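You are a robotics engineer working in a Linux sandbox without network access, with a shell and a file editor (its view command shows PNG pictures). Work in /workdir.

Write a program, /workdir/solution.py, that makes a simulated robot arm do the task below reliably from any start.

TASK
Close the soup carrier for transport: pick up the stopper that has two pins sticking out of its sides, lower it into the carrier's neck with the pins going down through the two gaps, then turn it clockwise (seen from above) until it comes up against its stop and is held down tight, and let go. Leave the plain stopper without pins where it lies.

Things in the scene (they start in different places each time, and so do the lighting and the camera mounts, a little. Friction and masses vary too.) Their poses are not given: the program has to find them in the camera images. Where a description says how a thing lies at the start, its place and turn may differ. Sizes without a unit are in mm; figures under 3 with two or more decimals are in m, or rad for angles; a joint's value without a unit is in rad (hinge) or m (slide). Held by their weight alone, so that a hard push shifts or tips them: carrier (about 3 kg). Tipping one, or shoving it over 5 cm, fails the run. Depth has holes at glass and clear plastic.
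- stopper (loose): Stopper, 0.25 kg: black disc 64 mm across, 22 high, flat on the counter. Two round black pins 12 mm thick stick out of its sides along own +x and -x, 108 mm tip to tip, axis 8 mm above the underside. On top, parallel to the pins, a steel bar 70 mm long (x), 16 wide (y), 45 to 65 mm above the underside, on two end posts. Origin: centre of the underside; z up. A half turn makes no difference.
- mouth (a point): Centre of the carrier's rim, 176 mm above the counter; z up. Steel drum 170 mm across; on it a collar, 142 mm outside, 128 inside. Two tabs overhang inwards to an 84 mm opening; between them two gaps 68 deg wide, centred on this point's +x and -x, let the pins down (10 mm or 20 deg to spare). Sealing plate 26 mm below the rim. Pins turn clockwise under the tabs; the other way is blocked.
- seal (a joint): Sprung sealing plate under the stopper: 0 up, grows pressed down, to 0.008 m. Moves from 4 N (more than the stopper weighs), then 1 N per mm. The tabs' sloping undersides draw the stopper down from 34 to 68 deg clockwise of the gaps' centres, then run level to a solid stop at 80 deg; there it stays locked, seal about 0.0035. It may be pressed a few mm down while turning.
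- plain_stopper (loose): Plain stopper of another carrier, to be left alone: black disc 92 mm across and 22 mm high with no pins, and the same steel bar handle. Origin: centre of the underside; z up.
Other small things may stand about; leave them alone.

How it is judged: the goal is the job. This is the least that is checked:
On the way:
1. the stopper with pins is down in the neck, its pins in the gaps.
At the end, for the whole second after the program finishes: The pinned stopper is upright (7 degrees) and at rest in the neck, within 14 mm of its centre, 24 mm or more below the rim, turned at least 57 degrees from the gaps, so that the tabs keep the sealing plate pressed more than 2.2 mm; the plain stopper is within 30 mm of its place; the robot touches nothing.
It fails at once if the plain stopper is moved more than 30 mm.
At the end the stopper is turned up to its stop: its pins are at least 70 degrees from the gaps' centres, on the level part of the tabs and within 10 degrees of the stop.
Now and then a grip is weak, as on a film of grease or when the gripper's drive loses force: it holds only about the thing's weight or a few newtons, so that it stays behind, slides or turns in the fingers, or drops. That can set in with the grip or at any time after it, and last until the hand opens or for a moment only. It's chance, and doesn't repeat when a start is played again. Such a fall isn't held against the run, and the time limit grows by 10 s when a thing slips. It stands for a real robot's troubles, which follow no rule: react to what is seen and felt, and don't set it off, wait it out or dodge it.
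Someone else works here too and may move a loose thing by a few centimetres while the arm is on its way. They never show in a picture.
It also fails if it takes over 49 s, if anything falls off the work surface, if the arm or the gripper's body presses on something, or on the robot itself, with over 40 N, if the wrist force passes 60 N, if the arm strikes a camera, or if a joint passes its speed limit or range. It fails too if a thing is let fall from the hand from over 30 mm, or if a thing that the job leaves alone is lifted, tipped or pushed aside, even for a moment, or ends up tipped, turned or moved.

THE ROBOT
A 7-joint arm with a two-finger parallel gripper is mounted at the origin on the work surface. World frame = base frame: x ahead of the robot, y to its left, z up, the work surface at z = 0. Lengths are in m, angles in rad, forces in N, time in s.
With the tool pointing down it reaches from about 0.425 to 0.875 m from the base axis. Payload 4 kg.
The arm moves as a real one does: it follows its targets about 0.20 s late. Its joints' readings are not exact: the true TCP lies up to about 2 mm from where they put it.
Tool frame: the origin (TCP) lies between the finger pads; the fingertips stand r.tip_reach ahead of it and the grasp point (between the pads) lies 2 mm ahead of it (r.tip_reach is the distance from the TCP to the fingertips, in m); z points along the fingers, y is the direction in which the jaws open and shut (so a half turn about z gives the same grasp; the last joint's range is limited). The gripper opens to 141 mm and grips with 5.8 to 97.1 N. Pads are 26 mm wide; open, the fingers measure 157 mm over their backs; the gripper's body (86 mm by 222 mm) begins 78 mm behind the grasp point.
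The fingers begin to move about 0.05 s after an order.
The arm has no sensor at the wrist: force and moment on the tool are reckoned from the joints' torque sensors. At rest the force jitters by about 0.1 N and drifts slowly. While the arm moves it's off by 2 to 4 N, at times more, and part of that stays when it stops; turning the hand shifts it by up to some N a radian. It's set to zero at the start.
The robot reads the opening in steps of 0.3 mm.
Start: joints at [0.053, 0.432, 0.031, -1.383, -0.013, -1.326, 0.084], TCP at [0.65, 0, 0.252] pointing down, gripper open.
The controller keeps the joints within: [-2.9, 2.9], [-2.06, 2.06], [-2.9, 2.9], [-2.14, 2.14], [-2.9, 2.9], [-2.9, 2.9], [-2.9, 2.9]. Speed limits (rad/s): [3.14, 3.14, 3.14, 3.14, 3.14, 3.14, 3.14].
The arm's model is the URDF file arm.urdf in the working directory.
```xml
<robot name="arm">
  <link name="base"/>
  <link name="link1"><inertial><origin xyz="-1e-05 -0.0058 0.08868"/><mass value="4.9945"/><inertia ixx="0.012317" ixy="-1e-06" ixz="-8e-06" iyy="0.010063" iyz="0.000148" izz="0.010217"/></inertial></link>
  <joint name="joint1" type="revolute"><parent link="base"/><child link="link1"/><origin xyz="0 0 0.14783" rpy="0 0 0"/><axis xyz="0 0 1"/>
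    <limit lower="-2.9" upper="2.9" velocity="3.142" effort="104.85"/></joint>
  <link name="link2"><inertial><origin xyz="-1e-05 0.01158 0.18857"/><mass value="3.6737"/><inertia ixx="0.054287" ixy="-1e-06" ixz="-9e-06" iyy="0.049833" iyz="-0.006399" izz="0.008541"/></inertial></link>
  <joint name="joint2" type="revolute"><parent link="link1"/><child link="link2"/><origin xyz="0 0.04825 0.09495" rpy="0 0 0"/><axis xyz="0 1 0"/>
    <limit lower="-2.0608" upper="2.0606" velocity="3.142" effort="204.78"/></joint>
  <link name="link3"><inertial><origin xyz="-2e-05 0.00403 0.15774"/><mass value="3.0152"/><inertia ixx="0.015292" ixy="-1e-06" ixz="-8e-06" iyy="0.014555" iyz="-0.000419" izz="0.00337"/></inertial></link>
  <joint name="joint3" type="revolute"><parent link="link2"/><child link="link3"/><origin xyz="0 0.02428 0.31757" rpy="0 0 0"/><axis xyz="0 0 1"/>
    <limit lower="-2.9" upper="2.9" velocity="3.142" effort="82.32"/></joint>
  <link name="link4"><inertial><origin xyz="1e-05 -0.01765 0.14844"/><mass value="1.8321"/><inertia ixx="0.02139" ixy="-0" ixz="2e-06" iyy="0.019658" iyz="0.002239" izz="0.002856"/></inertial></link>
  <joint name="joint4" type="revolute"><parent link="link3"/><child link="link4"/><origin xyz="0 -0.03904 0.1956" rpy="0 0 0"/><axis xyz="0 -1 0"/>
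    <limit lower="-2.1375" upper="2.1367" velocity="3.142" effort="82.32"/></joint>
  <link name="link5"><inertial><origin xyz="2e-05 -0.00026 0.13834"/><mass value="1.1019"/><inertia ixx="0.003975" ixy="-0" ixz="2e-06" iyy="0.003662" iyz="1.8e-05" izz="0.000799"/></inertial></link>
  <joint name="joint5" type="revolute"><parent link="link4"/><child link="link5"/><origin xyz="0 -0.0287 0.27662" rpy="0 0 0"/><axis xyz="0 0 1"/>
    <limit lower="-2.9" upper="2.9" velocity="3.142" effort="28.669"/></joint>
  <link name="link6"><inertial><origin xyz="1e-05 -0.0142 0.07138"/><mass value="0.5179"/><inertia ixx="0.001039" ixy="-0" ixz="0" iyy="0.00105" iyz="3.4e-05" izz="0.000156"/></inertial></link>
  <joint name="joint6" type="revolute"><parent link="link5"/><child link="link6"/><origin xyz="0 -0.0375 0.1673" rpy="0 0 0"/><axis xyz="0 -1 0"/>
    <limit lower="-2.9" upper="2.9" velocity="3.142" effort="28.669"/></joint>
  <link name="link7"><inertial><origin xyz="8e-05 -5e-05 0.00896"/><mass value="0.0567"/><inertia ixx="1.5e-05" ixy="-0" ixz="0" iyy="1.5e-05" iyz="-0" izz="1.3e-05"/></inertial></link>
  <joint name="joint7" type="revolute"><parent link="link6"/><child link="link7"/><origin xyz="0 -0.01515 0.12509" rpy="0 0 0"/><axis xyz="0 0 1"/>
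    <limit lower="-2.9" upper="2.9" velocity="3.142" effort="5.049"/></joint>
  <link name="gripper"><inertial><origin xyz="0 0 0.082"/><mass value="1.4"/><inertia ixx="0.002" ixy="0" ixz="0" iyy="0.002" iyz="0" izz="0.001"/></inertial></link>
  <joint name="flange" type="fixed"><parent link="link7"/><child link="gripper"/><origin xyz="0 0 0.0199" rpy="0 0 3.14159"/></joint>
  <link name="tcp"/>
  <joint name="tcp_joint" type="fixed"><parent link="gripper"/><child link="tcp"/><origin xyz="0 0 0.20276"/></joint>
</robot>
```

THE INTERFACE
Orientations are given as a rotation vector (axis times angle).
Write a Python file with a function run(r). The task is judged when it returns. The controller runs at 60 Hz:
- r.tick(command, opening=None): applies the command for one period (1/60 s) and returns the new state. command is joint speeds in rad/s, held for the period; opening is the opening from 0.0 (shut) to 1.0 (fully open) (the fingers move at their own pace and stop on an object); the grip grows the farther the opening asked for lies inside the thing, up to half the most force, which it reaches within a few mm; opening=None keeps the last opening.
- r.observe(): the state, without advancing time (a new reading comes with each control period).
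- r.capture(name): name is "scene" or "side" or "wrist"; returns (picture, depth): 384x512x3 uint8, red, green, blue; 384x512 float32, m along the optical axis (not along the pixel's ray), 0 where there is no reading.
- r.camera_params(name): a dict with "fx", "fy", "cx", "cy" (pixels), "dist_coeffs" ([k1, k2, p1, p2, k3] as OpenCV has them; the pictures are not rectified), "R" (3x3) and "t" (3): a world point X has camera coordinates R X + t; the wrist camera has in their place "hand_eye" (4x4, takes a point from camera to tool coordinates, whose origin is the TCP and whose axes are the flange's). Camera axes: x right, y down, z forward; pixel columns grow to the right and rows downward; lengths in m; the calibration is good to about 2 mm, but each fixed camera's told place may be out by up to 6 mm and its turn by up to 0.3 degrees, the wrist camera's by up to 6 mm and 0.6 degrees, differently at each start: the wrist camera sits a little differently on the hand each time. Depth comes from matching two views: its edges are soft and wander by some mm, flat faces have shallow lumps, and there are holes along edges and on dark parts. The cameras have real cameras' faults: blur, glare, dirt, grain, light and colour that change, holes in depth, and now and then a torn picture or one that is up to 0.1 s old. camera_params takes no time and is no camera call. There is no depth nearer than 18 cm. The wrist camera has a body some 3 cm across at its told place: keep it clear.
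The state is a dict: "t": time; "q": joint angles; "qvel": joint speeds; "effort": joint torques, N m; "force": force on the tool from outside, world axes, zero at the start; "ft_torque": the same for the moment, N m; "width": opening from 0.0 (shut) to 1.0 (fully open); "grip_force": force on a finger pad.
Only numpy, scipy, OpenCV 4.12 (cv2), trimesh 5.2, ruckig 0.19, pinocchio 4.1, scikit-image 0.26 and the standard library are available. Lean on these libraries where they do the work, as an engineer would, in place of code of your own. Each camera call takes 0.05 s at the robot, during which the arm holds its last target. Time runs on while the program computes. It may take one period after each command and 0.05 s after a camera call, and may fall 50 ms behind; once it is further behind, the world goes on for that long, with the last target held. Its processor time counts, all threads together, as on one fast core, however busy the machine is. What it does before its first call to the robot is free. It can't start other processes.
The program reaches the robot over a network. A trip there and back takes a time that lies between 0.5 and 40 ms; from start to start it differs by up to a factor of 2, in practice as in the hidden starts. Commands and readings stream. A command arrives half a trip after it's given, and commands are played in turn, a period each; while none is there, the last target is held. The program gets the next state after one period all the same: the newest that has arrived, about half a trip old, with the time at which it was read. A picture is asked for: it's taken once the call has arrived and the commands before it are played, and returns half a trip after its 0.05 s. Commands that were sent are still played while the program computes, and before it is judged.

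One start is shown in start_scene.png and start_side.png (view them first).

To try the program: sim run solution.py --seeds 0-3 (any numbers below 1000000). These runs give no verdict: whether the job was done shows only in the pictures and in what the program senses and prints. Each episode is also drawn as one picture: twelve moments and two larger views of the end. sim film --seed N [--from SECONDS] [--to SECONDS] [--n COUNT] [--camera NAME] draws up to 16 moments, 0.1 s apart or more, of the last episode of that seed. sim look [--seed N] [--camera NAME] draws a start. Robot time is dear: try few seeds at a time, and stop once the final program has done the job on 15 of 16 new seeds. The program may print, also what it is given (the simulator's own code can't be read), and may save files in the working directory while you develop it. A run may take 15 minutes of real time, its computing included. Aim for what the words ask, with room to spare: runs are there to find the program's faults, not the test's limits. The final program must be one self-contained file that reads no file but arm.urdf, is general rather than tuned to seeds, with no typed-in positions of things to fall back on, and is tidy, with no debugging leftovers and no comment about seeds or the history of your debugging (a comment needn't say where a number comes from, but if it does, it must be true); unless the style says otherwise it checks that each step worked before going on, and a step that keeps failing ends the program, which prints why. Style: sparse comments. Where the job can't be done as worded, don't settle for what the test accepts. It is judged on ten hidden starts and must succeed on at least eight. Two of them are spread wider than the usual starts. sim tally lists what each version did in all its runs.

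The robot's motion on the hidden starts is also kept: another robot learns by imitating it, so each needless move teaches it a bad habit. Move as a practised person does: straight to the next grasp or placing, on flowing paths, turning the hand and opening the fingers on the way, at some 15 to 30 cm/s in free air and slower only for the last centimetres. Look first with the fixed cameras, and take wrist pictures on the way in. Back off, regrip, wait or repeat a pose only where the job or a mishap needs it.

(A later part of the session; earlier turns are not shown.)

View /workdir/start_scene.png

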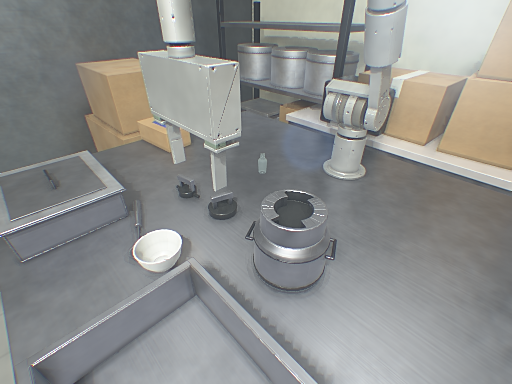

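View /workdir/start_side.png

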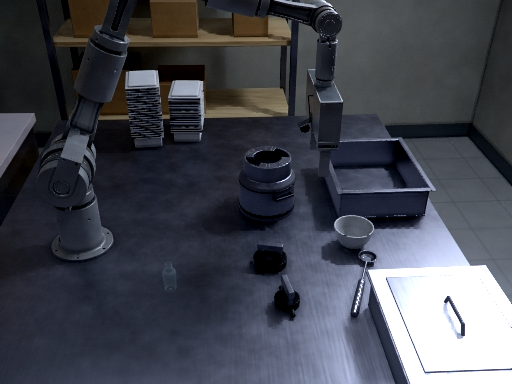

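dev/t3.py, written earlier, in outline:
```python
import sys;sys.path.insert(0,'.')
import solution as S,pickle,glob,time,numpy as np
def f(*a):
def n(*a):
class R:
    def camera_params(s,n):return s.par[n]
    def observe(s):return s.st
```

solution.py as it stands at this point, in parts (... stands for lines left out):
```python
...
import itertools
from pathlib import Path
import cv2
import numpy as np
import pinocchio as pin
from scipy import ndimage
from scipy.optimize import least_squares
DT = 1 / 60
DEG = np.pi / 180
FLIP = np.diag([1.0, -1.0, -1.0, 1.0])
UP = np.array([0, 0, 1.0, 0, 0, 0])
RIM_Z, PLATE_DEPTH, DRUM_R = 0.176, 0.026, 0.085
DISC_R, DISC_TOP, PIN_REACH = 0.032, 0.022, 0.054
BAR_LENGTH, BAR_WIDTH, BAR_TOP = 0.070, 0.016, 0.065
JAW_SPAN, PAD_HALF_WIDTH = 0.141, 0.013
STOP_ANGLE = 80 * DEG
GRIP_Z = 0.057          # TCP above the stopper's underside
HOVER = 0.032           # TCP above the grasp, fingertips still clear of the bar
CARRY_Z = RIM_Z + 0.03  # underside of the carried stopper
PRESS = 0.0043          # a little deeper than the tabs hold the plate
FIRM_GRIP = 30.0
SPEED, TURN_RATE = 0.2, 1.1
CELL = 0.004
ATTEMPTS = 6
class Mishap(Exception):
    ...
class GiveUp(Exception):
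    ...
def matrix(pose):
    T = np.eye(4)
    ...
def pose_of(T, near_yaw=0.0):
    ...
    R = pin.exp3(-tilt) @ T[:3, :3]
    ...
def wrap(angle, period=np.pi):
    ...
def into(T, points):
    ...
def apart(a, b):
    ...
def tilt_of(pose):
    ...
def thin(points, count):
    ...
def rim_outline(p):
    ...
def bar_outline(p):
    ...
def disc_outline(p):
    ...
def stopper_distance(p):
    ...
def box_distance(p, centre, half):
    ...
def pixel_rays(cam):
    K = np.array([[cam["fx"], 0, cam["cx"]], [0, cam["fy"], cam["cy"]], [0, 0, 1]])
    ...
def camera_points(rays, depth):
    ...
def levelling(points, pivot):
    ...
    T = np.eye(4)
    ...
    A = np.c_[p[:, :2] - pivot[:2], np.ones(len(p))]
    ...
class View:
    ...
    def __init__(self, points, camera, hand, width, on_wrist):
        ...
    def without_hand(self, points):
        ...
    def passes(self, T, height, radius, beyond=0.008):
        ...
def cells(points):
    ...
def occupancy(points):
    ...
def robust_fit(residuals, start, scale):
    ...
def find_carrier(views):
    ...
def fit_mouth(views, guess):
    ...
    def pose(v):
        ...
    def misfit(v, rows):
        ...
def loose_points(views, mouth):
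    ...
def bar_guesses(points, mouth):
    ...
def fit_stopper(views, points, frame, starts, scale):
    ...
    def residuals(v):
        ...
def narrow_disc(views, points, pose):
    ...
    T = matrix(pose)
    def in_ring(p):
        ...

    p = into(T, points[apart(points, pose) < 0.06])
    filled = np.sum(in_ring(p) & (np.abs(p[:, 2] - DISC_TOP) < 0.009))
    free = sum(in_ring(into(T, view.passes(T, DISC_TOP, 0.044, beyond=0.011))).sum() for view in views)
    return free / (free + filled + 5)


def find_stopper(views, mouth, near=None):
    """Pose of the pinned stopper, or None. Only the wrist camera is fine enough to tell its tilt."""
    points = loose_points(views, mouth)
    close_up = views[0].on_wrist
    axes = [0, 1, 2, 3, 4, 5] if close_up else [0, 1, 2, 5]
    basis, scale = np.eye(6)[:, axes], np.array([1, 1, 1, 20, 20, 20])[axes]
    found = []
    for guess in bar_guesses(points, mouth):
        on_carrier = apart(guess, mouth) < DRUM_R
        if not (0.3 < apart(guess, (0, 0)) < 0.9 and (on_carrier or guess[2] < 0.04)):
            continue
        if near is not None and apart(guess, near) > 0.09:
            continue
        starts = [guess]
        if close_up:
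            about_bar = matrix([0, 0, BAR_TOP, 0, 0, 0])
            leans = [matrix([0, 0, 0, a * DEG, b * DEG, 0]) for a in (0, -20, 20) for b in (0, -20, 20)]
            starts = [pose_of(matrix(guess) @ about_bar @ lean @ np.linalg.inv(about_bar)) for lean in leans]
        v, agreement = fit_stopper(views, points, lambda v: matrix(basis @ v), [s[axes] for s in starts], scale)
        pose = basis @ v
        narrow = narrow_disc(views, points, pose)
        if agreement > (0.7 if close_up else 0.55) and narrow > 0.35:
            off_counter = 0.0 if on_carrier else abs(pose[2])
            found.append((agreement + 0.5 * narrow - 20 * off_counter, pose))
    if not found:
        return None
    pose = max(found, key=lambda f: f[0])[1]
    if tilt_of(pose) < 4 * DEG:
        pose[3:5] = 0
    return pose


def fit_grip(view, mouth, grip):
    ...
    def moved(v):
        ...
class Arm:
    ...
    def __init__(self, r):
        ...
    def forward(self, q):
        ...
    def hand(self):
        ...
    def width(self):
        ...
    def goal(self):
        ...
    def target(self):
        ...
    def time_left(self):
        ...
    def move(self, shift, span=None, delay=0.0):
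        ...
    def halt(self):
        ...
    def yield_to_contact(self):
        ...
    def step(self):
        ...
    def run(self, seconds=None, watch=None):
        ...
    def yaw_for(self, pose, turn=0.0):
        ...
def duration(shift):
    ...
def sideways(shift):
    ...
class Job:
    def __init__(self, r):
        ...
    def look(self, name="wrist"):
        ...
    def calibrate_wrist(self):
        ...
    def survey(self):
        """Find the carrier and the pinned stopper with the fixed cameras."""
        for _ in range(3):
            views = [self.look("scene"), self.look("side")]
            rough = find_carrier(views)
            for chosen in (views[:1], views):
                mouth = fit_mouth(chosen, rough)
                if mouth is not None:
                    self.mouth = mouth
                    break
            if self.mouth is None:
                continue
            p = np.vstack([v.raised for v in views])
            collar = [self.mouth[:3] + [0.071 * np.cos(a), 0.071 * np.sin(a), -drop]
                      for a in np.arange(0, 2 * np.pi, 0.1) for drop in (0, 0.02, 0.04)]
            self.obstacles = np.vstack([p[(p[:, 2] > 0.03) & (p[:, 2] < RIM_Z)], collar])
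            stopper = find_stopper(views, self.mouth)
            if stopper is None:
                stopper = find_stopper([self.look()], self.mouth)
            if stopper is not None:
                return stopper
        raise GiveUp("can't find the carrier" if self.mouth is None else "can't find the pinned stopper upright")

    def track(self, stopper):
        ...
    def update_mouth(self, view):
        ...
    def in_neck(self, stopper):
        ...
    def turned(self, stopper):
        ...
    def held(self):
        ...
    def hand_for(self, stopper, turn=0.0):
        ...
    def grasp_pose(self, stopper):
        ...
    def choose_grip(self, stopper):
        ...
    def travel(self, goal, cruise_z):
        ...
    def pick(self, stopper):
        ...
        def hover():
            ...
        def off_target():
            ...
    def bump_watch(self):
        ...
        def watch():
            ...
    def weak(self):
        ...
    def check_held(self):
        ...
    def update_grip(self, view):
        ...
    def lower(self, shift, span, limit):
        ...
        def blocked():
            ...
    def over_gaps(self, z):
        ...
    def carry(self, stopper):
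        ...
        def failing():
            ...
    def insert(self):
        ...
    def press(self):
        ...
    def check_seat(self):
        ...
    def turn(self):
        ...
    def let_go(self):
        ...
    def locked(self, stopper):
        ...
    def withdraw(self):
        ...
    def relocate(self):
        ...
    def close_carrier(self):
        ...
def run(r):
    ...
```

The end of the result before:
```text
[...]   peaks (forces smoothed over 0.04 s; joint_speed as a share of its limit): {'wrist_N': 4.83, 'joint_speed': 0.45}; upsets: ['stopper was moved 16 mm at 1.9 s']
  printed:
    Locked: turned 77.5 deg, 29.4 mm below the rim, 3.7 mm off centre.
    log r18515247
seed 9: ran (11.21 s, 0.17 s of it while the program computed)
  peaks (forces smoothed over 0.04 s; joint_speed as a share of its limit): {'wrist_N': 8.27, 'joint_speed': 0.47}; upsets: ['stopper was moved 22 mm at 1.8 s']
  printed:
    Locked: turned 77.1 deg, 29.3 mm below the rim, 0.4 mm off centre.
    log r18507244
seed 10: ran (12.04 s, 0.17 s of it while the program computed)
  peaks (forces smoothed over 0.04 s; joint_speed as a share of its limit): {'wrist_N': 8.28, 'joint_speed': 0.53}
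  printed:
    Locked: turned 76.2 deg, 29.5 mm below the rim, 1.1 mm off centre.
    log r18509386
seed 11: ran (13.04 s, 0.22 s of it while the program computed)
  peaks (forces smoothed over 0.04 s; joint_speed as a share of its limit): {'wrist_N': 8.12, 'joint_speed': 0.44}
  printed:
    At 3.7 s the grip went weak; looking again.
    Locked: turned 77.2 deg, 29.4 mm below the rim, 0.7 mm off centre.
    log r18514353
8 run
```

```bash
cd /workdir; python dev/plot.py r18514353; cp pics/p.png pics/p1.png; python dev/plot.py r18515247;ls -t pics | head -12
```

View /workdir/pics/p1.png

View /workdir/pics/p.png

```text
w.png
p.png
p1.png
film_23_11.png
film_23_10.png
film_23_9.png
film_23_8.png
film_23_7.png
film_23_6.png
film_23_5.png
film_23_4.png
film_15_3.png
```

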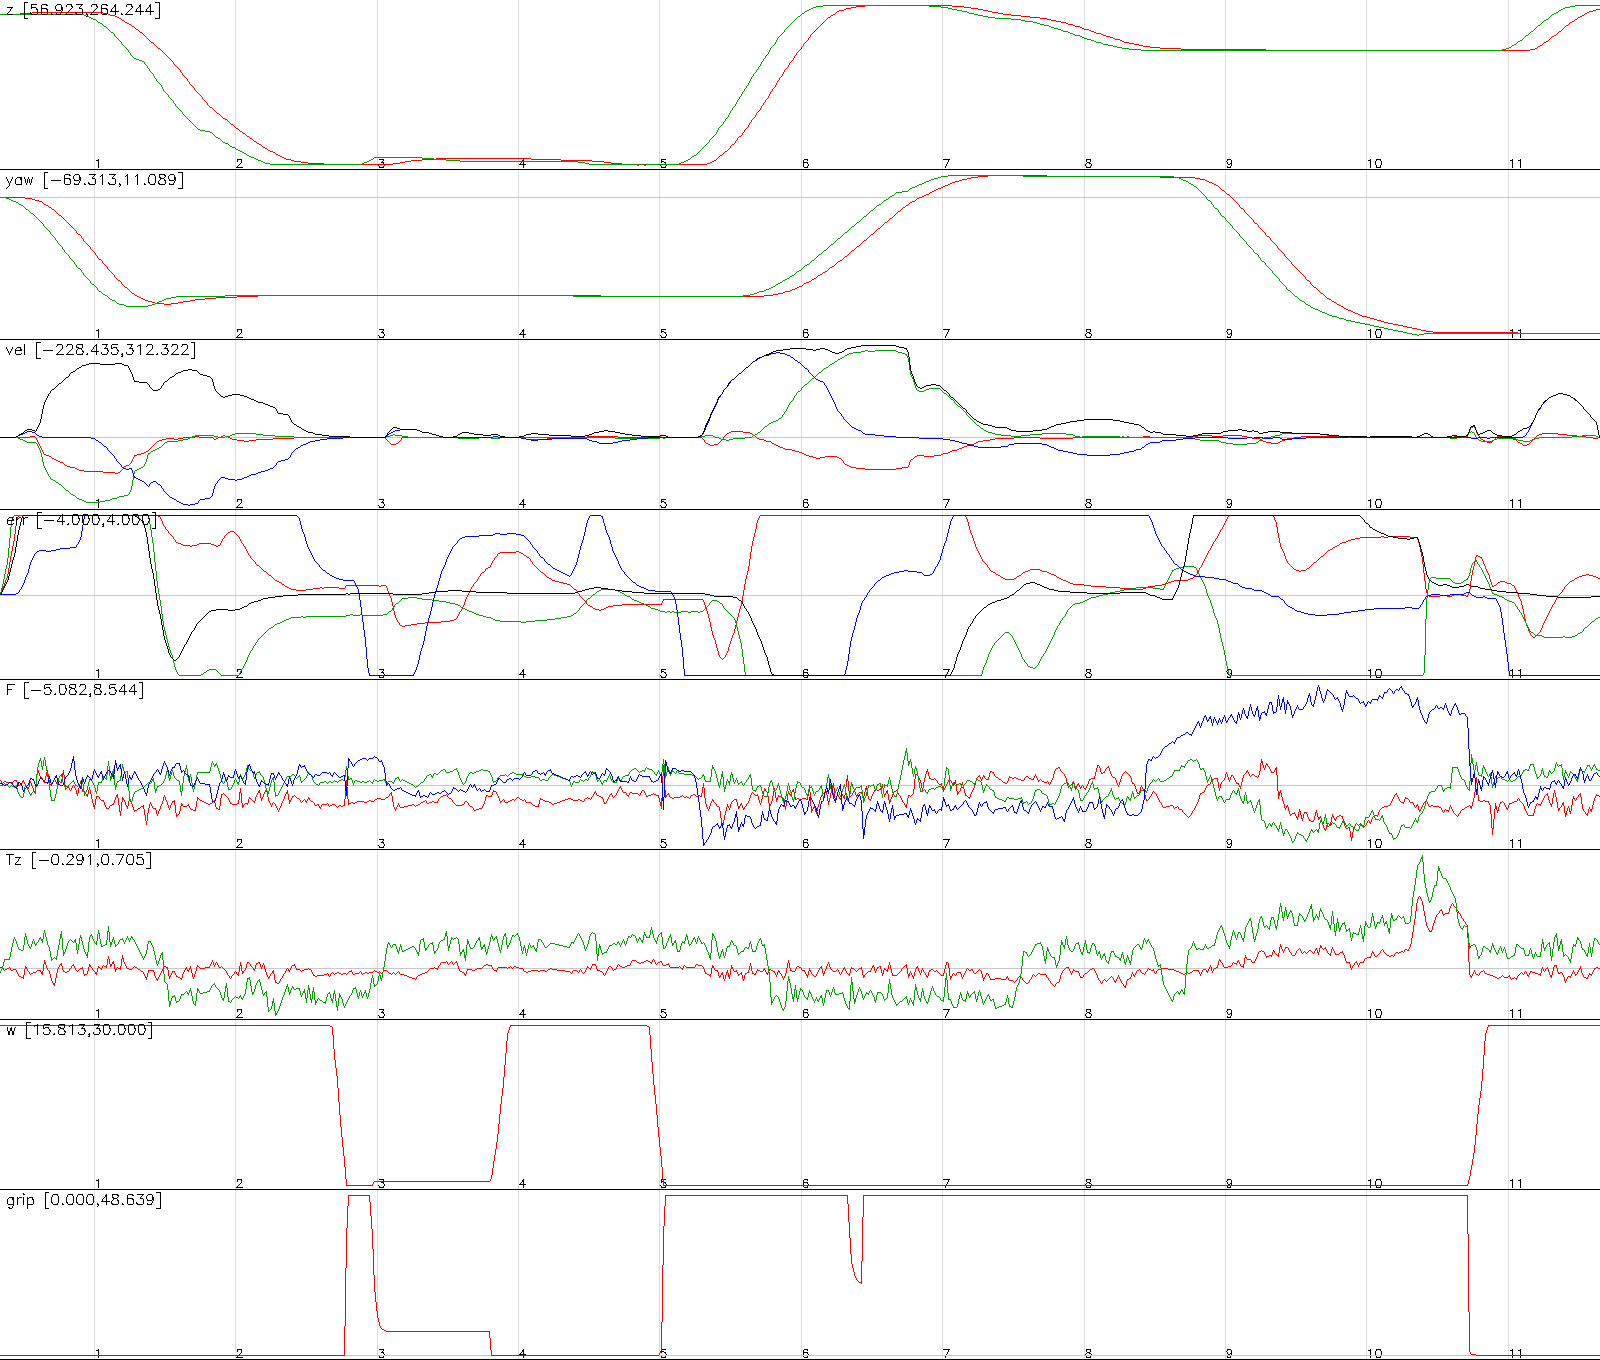

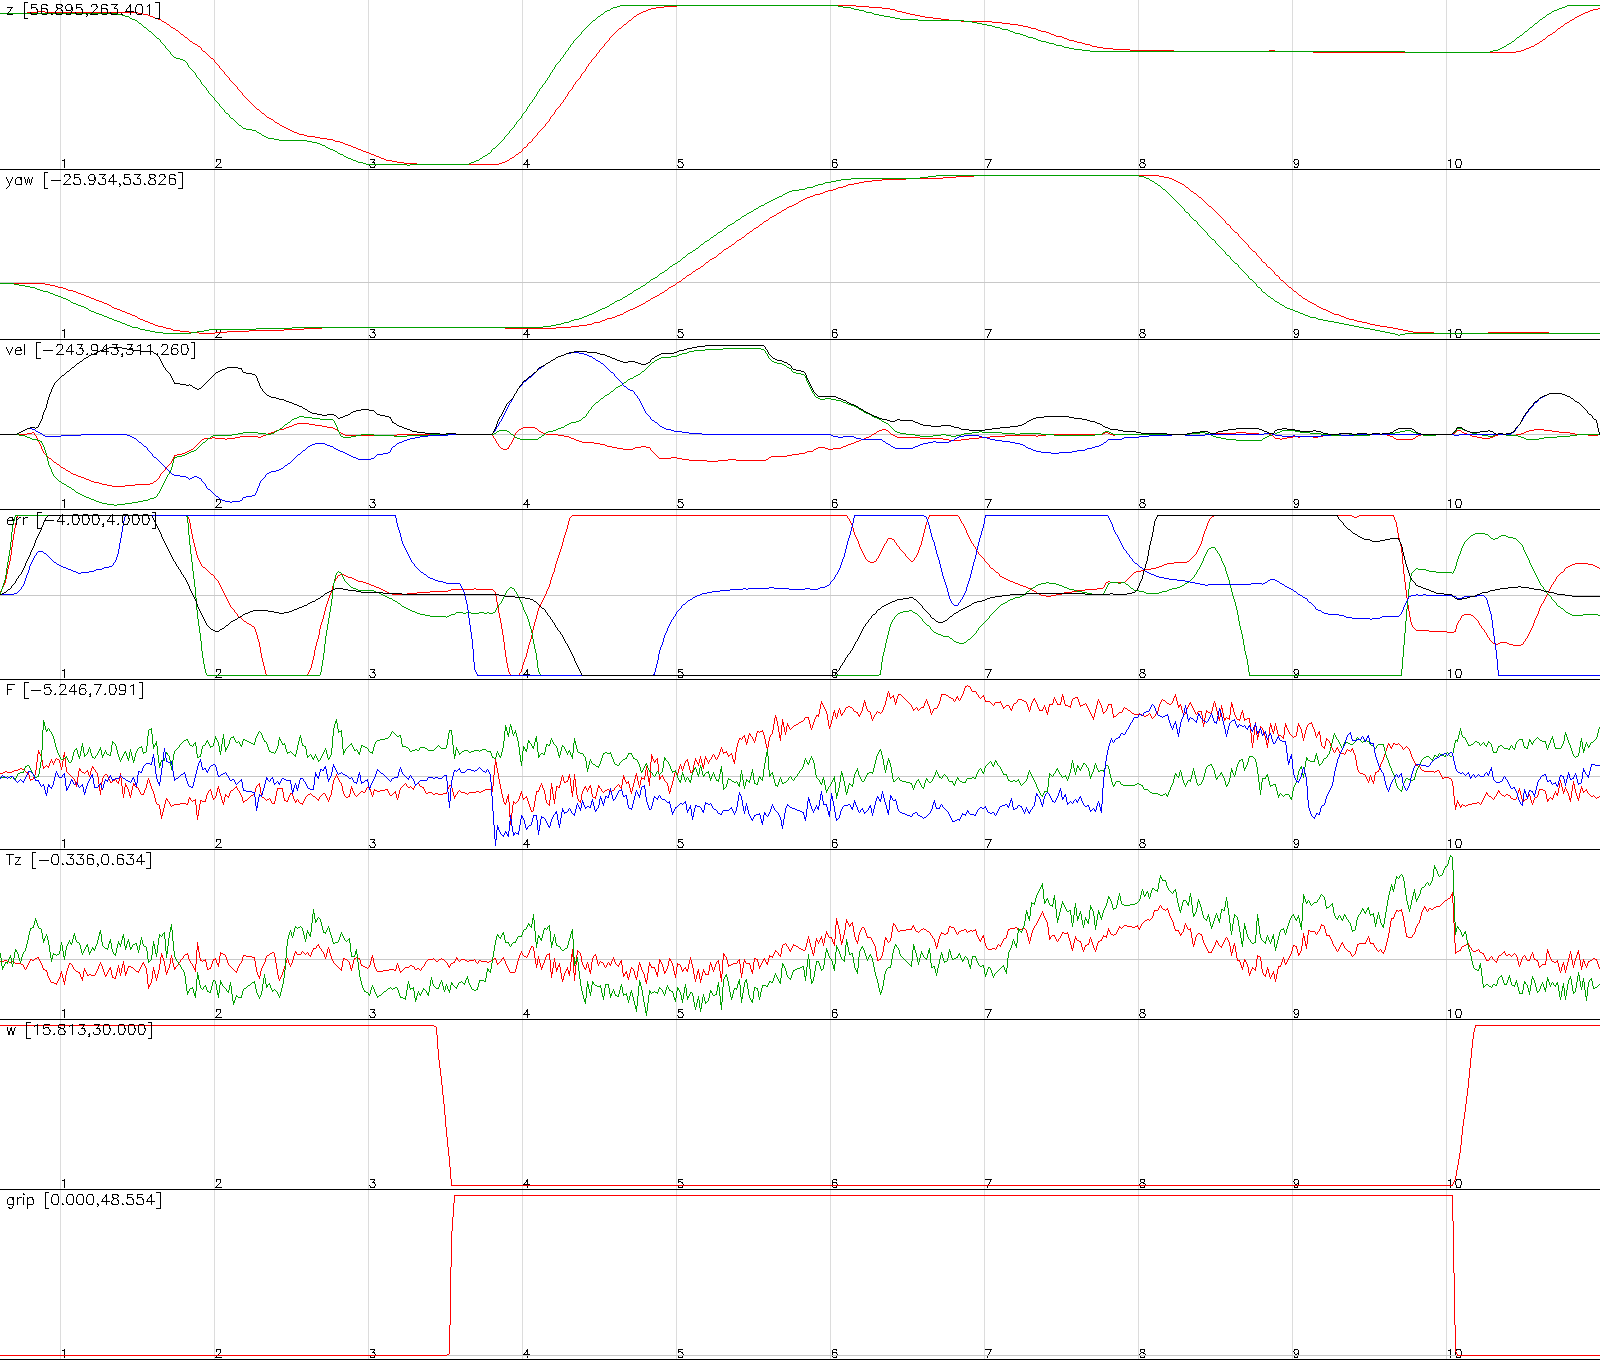

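```bash
cd /workdir; cat > dev/replay.py <<'E'
import sys;sys.path.insert(0,'.');sys.path.insert(0,'dev')
import solution as S,pickle,numpy as np
import t3
d=pickle.load(open(f'data/{sys.argv[1]}.pkl','rb'))
class R:
    i=0;k=0;st=d['caps'][0][2]
    def camera_params(s,n):return d['par'][n]
    def observe(s):return s.st
    def tick(s,c,o):
        s.st=d['log'][s.i][2];s.i+=1;return s.st
    def capture(s,n):
        c=d['caps'][s.k];s.k+=1;print(f"cap {n} t={s.st['t']:.2f}",'' if (c[0],c[1])==(n,s.i) else 'DIVERGED');return c[4]
for nm in('fit_mouth','fit_grip','find_stopper'):
    def mk(nm,f):
        def g(*a,**k):
            o=f(*a,**k);print('  ',nm,S.pose_of(o) if o is not None and o.ndim==2 else o);return o
        return g
    setattr(S,nm,mk(nm,getattr(S,nm)))
S.run(R())
E
python dev/replay.py r18515247
cat > dev/inj.py <<'E'

_tick=_Rec.tick
_M=pin.buildModelFromUrdf('arm.urdf');_D=_M.createData()
_J=Job.__init__
_S={}
def _init(self,r): _S['job']=self; _J(self,r)
Job.__init__=_init
def _t(s,c,opening=None):
    j=_S['job'];a=j.arm
    if 't0' not in _S and opening==0 and j.mouth is not None and a.state['grip_force']>30:
        h=pose_of(a.hand);d=apart(h,j.mouth)
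        if COND: _S['t0']=a.state['t'];print('inject at',round(_S['t0'],2),h[:3].round(3),'d',round(d,3))
    if 't0' in _S and a.state['t']<_S['t0']+0.2 and opening==0: opening=0.17
    return _tick(s,c,opening)
_Rec.tick=_t
E
cat > dev/inj.sh <<'E'
cd /workdir; (cat solution.py dev/rec.py; sed "s/COND/$2/" dev/inj.py) > dev/injected.py; sim run dev/injected.py --seeds $1
E
bash dev/inj.sh 12 "d<0.3 and h[2]>0.15"; bash dev/inj.sh 13 "d<0.01 and h[2]<0.25";  bash dev/inj.sh 14 "d<0.01 and h[2]<0.21 and j.turned(j.held())>0.7"
```

```text
cap wrist t=0.05 
cap scene t=0.05 
cap side t=0.05 
   fit_mouth [0.3981 0.2425 0.1749 0.     0.     0.9333]
      fit [ 0.4615 -0.3003  0.0009  2.5549] 0.66 0.112s
      narrow 0.31
      fit [ 0.5091 -0.1845  0.0015  2.7724] 0.54 0.110s
      narrow 0.37
   find_stopper None
cap wrist t=0.05 
   find_stopper None
cap scene t=0.05 
cap side t=0.05 
   fit_mouth [0.3989 0.242  0.175  0.     0.     0.9072]
      fit [ 0.4662 -0.2983 -0.0007  2.446 ] 0.66 0.097s
      narrow 0.25
      fit [ 0.5131 -0.1821  0.0024  2.7025] 0.63 0.111s
      narrow 0.55
   find_stopper [ 0.5131 -0.1821  0.0024  0.      0.      2.7025]
cap wrist t=1.74 
      fit [ 0.5121 -0.1778 -0.0001 -0.0056 -0.0011  2.7409] 0.97 0.051s
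      narrow 0.99
   find_stopper [ 0.5121 -0.1778 -0.0001  0.      0.      2.7409]
cap wrist t=2.19 
      fit [ 0.5213 -0.1641 -0.0001 -0.0092  0.0045  2.7506] 0.97 0.081s
      narrow 0.99
   find_stopper [ 0.5213 -0.1641 -0.0001  0.      0.      2.7506]
cap wrist t=3.06 
      fit [ 0.5213 -0.1635 -0.0001 -0.0045  0.0016  2.7446] 0.97 0.080s
      narrow 0.98
   find_stopper [ 0.5213 -0.1635 -0.0001  0.      0.      2.7446]
cap wrist t=5.76 
      fit [-0.0009 -0.0009  0.0114] 0.97 0.052s
   fit_grip [-0.0016  0.     -0.0579 -0.      0.0114  0.    ]
cap wrist t=6.46 
   fit_mouth [0.392  0.2425 0.1757 0.     0.     0.938 ]
      fit [ 0.0001 -0.      0.0013] 0.96 0.049s
   fit_grip [-0.0016  0.     -0.0579 -0.      0.0128  0.    ]
cap wrist t=7.91 
   fit_mouth [0.3917 0.243  0.1757 0.     0.     0.9398]
      fit [-0.      0.0001  0.013 ] 0.98 0.048s
   fit_grip [-0.0023  0.     -0.0577 -0.      0.0258  0.    ]
cap wrist t=10.99 
   fit_mouth [0.3907 0.2437 0.1757 0.     0.     0.8994]
      fit [ 0.3939  0.2419  0.1464 -0.0002 -0.0003  2.6877] 0.95 0.077s
      narrow 0.96
   find_stopper [0.3939 0.2419 0.1464 0.     0.     2.6877]
Locked: turned 77.5 deg, 29.4 mm below the rim, 3.7 mm off centre.
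seed 12: ran (20.4 s, 0.95 s of it while the program computed)
  peaks (forces smoothed over 0.04 s; joint_speed as a share of its limit): {'wrist_N': 4.6, 'joint_speed': 0.39}
  printed:
    inject at 4.12 [ 0.589 -0.148  0.206] d 0.298
    At 4.5 s the stopper slipped out of the fingers; looking again.
    At 6.6 s the wrist camera doesn't see the pinned stopper; looking again.
    At 9.8 s the wrist camera doesn't see the pinned stopper; looking again.
    At 13.7 s the wrist camera doesn't see the pinned stopper; looking again.
    At 17.0 s the wrist camera doesn't see the pinned stopper; looking again.
    Stopped: can't find the pinned stopper upright.
    log r18588933
seed 12 drawn, picture: /workdir/pics/film_24_12.png
1 run
seed 13: ran (13.32 s, 0.22 s of it while the program computed)
  peaks (forces smoothed over 0.04 s; joint_speed as a share of its limit): {'wrist_N': 7.84, 'joint_speed': 0.42}; upsets: ['stopper was moved 32 mm at 0.8 s']
  printed:
    inject at 6.44 [0.603 0.361 0.249] d 0.001
    At 6.8 s the stopper slipped out of the fingers; looking again.
    Locked: turned 76.2 deg, 29.3 mm below the rim, 0.5 mm off centre.
    log r18608665
seed 13 drawn, picture: /workdir/pics/film_25_13.png
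1 run
seed 14: ran (15.39 s, 0.3 s of it while the program computed)
  peaks (forces smoothed over 0.04 s; joint_speed as a share of its limit): {'wrist_N': 7.88, 'joint_speed': 0.5}
  printed:
    inject at 7.08 [0.524 0.216 0.202] d 0.001
    At 7.3 s the grip gave way while turning; looking again.
    At 9.0 s the grip is too poor to turn with; looking again.
    Locked: turned 77.0 deg, 29.3 mm below the rim, 3.8 mm off centre.
    log r18635420
seed 14 drawn, picture: /workdir/pics/film_26_14.png
1 run
```

View /workdir/pics/film_24_12.png

```bash
cd /workdir; export OMP_NUM_THREADS=1 OPENBLAS_NUM_THREADS=1; python dev/replay.py r18588933 | head -70; python dev/replay.py r18635420 | tail -40; python dev/plot.py r18588933;  python - <<'E'
import pickle,cv2,numpy as np
d=pickle.load(open('data/r18515247.pkl','rb'));o=[]
for c in d['caps'][1:3]:
    im,dep=c[4];h=cv2.applyColorMap(np.clip((dep-.5)/1.3*255,0,255).astype(np.uint8),cv2.COLORMAP_TURBO);h[dep==0]=0;o.append(np.hstack([im[...,::-1],h]))
cv2.imwrite('pics/t.png',cv2.resize(np.vstack(o),None,fx=1.6,fy=1.6))
E
```

View /workdir/pics/t.png

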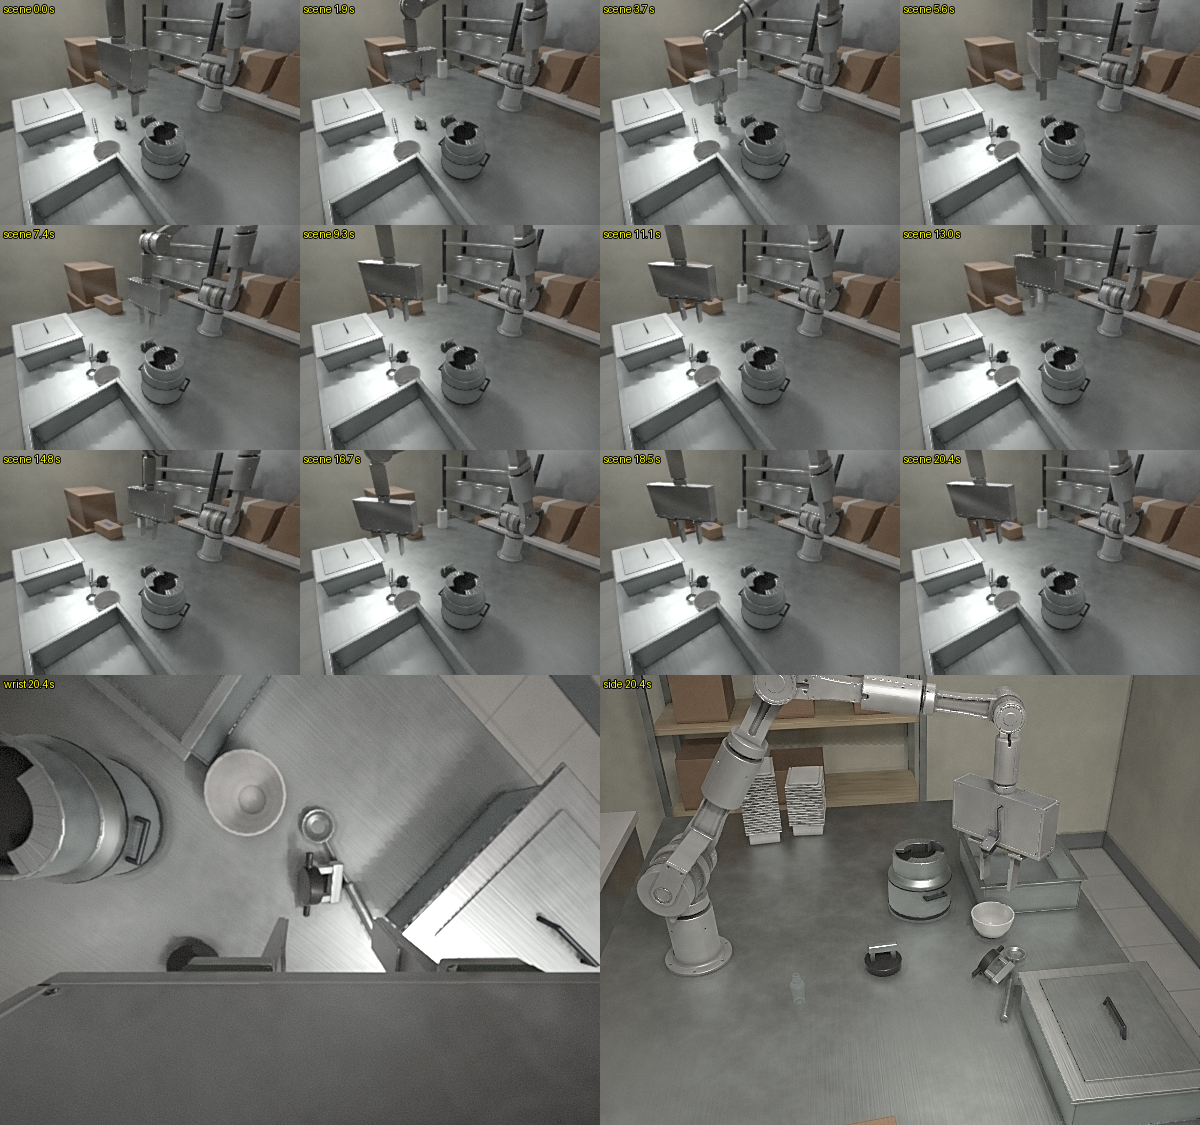

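```text
cap wrist t=0.06 
cap scene t=0.06 
cap side t=0.06 
   fit_mouth [0.5771 0.1494 0.1748 0.     0.     0.3219]
      fit [ 0.4515 -0.1005  0.0025 -3.0793] 0.72 0.029s
      narrow 0.3
      fit [ 0.5867 -0.1716  0.0014  1.6719] 0.82 0.028s
      narrow 0.92
   find_stopper [ 0.5867 -0.1716  0.0014  0.      0.      1.6719]
cap wrist t=1.67 
      fit [ 0.5897 -0.173  -0.0001  0.0097  0.0016  1.6784] 0.95 0.015s
      narrow 0.99
   find_stopper [ 0.5897 -0.173  -0.0001  0.      0.      1.6784]
cap wrist t=2.12 
      fit [ 0.5896 -0.1725 -0.0002 -0.0006  0.0036  1.6826] 0.96 0.015s
      narrow 0.99
   find_stopper [ 0.5896 -0.1725 -0.0002  0.      0.      1.6826]
cap wrist t=2.67 
      fit [ 0.5895 -0.1721 -0.0002 -0.0026  0.002   1.6952] 0.96 0.016s
      narrow 0.98
   find_stopper [ 0.5895 -0.1721 -0.0002  0.      0.      1.6952]
At 4.5 s the stopper slipped out of the fingers; looking again.
cap wrist t=5.08 
      fit [ 0.4651 -0.1012  0.0001 -0.0205 -0.0145 -3.0893] 0.74 0.015s
      narrow 0.51
      fit [ 0.6045  0.0559  0.0324 -0.      0.     -2.7775] 0.0 0.001s
      narrow 0.98
      fit [ 0.7199 -0.1737  0.0019 -0.303  -0.301   0.6419] 0.42 0.016s
      narrow 0.79
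   find_stopper [ 0.4651 -0.1012  0.0001  0.      0.     -3.0893]
cap wrist t=6.14 
      fit [ 0.4571 -0.0995 -0.0001 -0.0041 -0.0146 -3.0546] 0.63 0.013s
      narrow 0.08
   find_stopper None
cap wrist t=6.29 
      fit [ 0.4543 -0.0992 -0.     -0.0035 -0.0095 -2.9924] 0.59 0.013s
      narrow 0.0
   find_stopper None
cap wrist t=6.44 
      fit [ 0.4562 -0.0981 -0.     -0.0006 -0.0093 -3.114 ] 0.62 0.014s
      narrow 0.06
   find_stopper None
At 6.6 s the wrist camera doesn't see the pinned stopper; looking again.
cap wrist t=6.86 
      fit [ 0.4576 -0.0999 -0.     -0.0103 -0.0156 -3.0533] 0.66 0.013s
      narrow 0.13
      fit [ 0.6149  0.0595  0.0123 -0.      0.     -2.8261] 0.0 0.000s
      narrow 0.99
   find_stopper None
cap scene t=7.94 
cap side t=7.94 
   fit_mouth [0.5775 0.1497 0.1748 0.     0.     0.3153]
      fit [ 0.7061 -0.1611  0.0006 -2.4796] 0.6 0.028s
      narrow 0.52
   find_stopper [ 0.7061 -0.1611  0.0006  0.      0.     -2.4796]
cap wrist t=9.38 
      fit [ 0.7217 -0.1746  0.0004 -0.2533 -0.3436 -2.457 ] 0.41 0.015s
      narrow 0.64
   find_stopper None
cap wrist t=9.53 
      fit [ 0.7191 -0.1743  0.001  -0.2594 -0.2819  0.6412] 0.4 0.016s
      narrow 0.68
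   find_stopper None
cap wrist t=9.68 
      fit [ 0.7218 -0.1747  0.0016 -0.313  -0.2844  0.6718] 0.42 0.017s
      narrow 0.76
   find_stopper None
At 9.8 s the wrist camera doesn't see the pinned stopper; looking again.
cap wrist t=10.09 
      fit [ 0.6054  0.0601  0.0131 -0.      0.     -2.9174] 0.0 0.001s
      fit [ 0.0007 -0.0006  0.0121] 0.97 0.014s
   fit_grip [ 0.      0.     -0.0576 -0.      0.0121  0.    ]
cap wrist t=4.98 
   fit_mouth [0.5233 0.217  0.175  0.     0.     0.9984]
      fit [-0.0001 -0.     -0.0015] 0.97 0.013s
   fit_grip [-0.      0.     -0.0577 -0.      0.0106  0.    ]
cap wrist t=6.20 
   fit_mouth [0.5237 0.217  0.175  0.     0.     1.019 ]
      fit [-0.0001  0.0001  0.0059] 0.98 0.013s
   fit_grip [-0.0004  0.     -0.0576 -0.      0.0165  0.    ]
At 7.3 s the grip gave way while turning; looking again.
cap wrist t=7.72 
   fit_mouth [0.5243 0.2175 0.1756 0.     0.     0.9949]
      fit [0.2854 0.6505 0.0203 0.2012 0.6382 1.568 ] 0.36 0.016s
      narrow 0.97
      fit [ 0.5232  0.2166  0.1494 -0.0006 -0.0003 -2.9539] 0.96 0.016s
      narrow 0.98
   find_stopper [ 0.5232  0.2166  0.1494  0.      0.     -2.9539]
cap wrist t=9.04 
   fit_mouth [0.524  0.2174 0.1756 0.     0.     0.9919]
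      fit [-0.0021  0.0015  0.0156] 0.98 0.014s
   fit_grip [-0.003   0.     -0.0555 -0.      0.0156  0.    ]
At 9.0 s the grip is too poor to turn with; looking again.
cap wrist t=9.59 
   fit_mouth [0.5244 0.2172 0.1756 0.     0.     0.998 ]
      fit [ 0.523   0.216   0.1495  0.0023  0.0023 -2.9465] 0.97 0.016s
      narrow 0.97
      fit [ 0.5905  0.167   0.0167 -0.0079  0.222   1.0488] 0.1 0.019s
      narrow 0.97
   find_stopper [ 0.523   0.216   0.1495  0.      0.     -2.9465]
cap wrist t=10.93 
   fit_mouth [0.524  0.2174 0.1756 0.     0.     0.9906]
      fit [0.0001 0.0011 0.0181] 0.98 0.014s
   fit_grip [-0.001   0.     -0.0559 -0.      0.0181  0.    ]
cap wrist t=13.99 
   fit_mouth [0.5201 0.219  0.1755 0.     0.     0.8173]
      fit [0.5231 0.2168 0.1462 0.0007 0.0056 2.6152] 0.97 0.016s
      narrow 0.97
   find_stopper [0.5231 0.2168 0.1462 0.     0.     2.6152]
Locked: turned 77.0 deg, 29.3 mm below the rim, 3.8 mm off centre.
```

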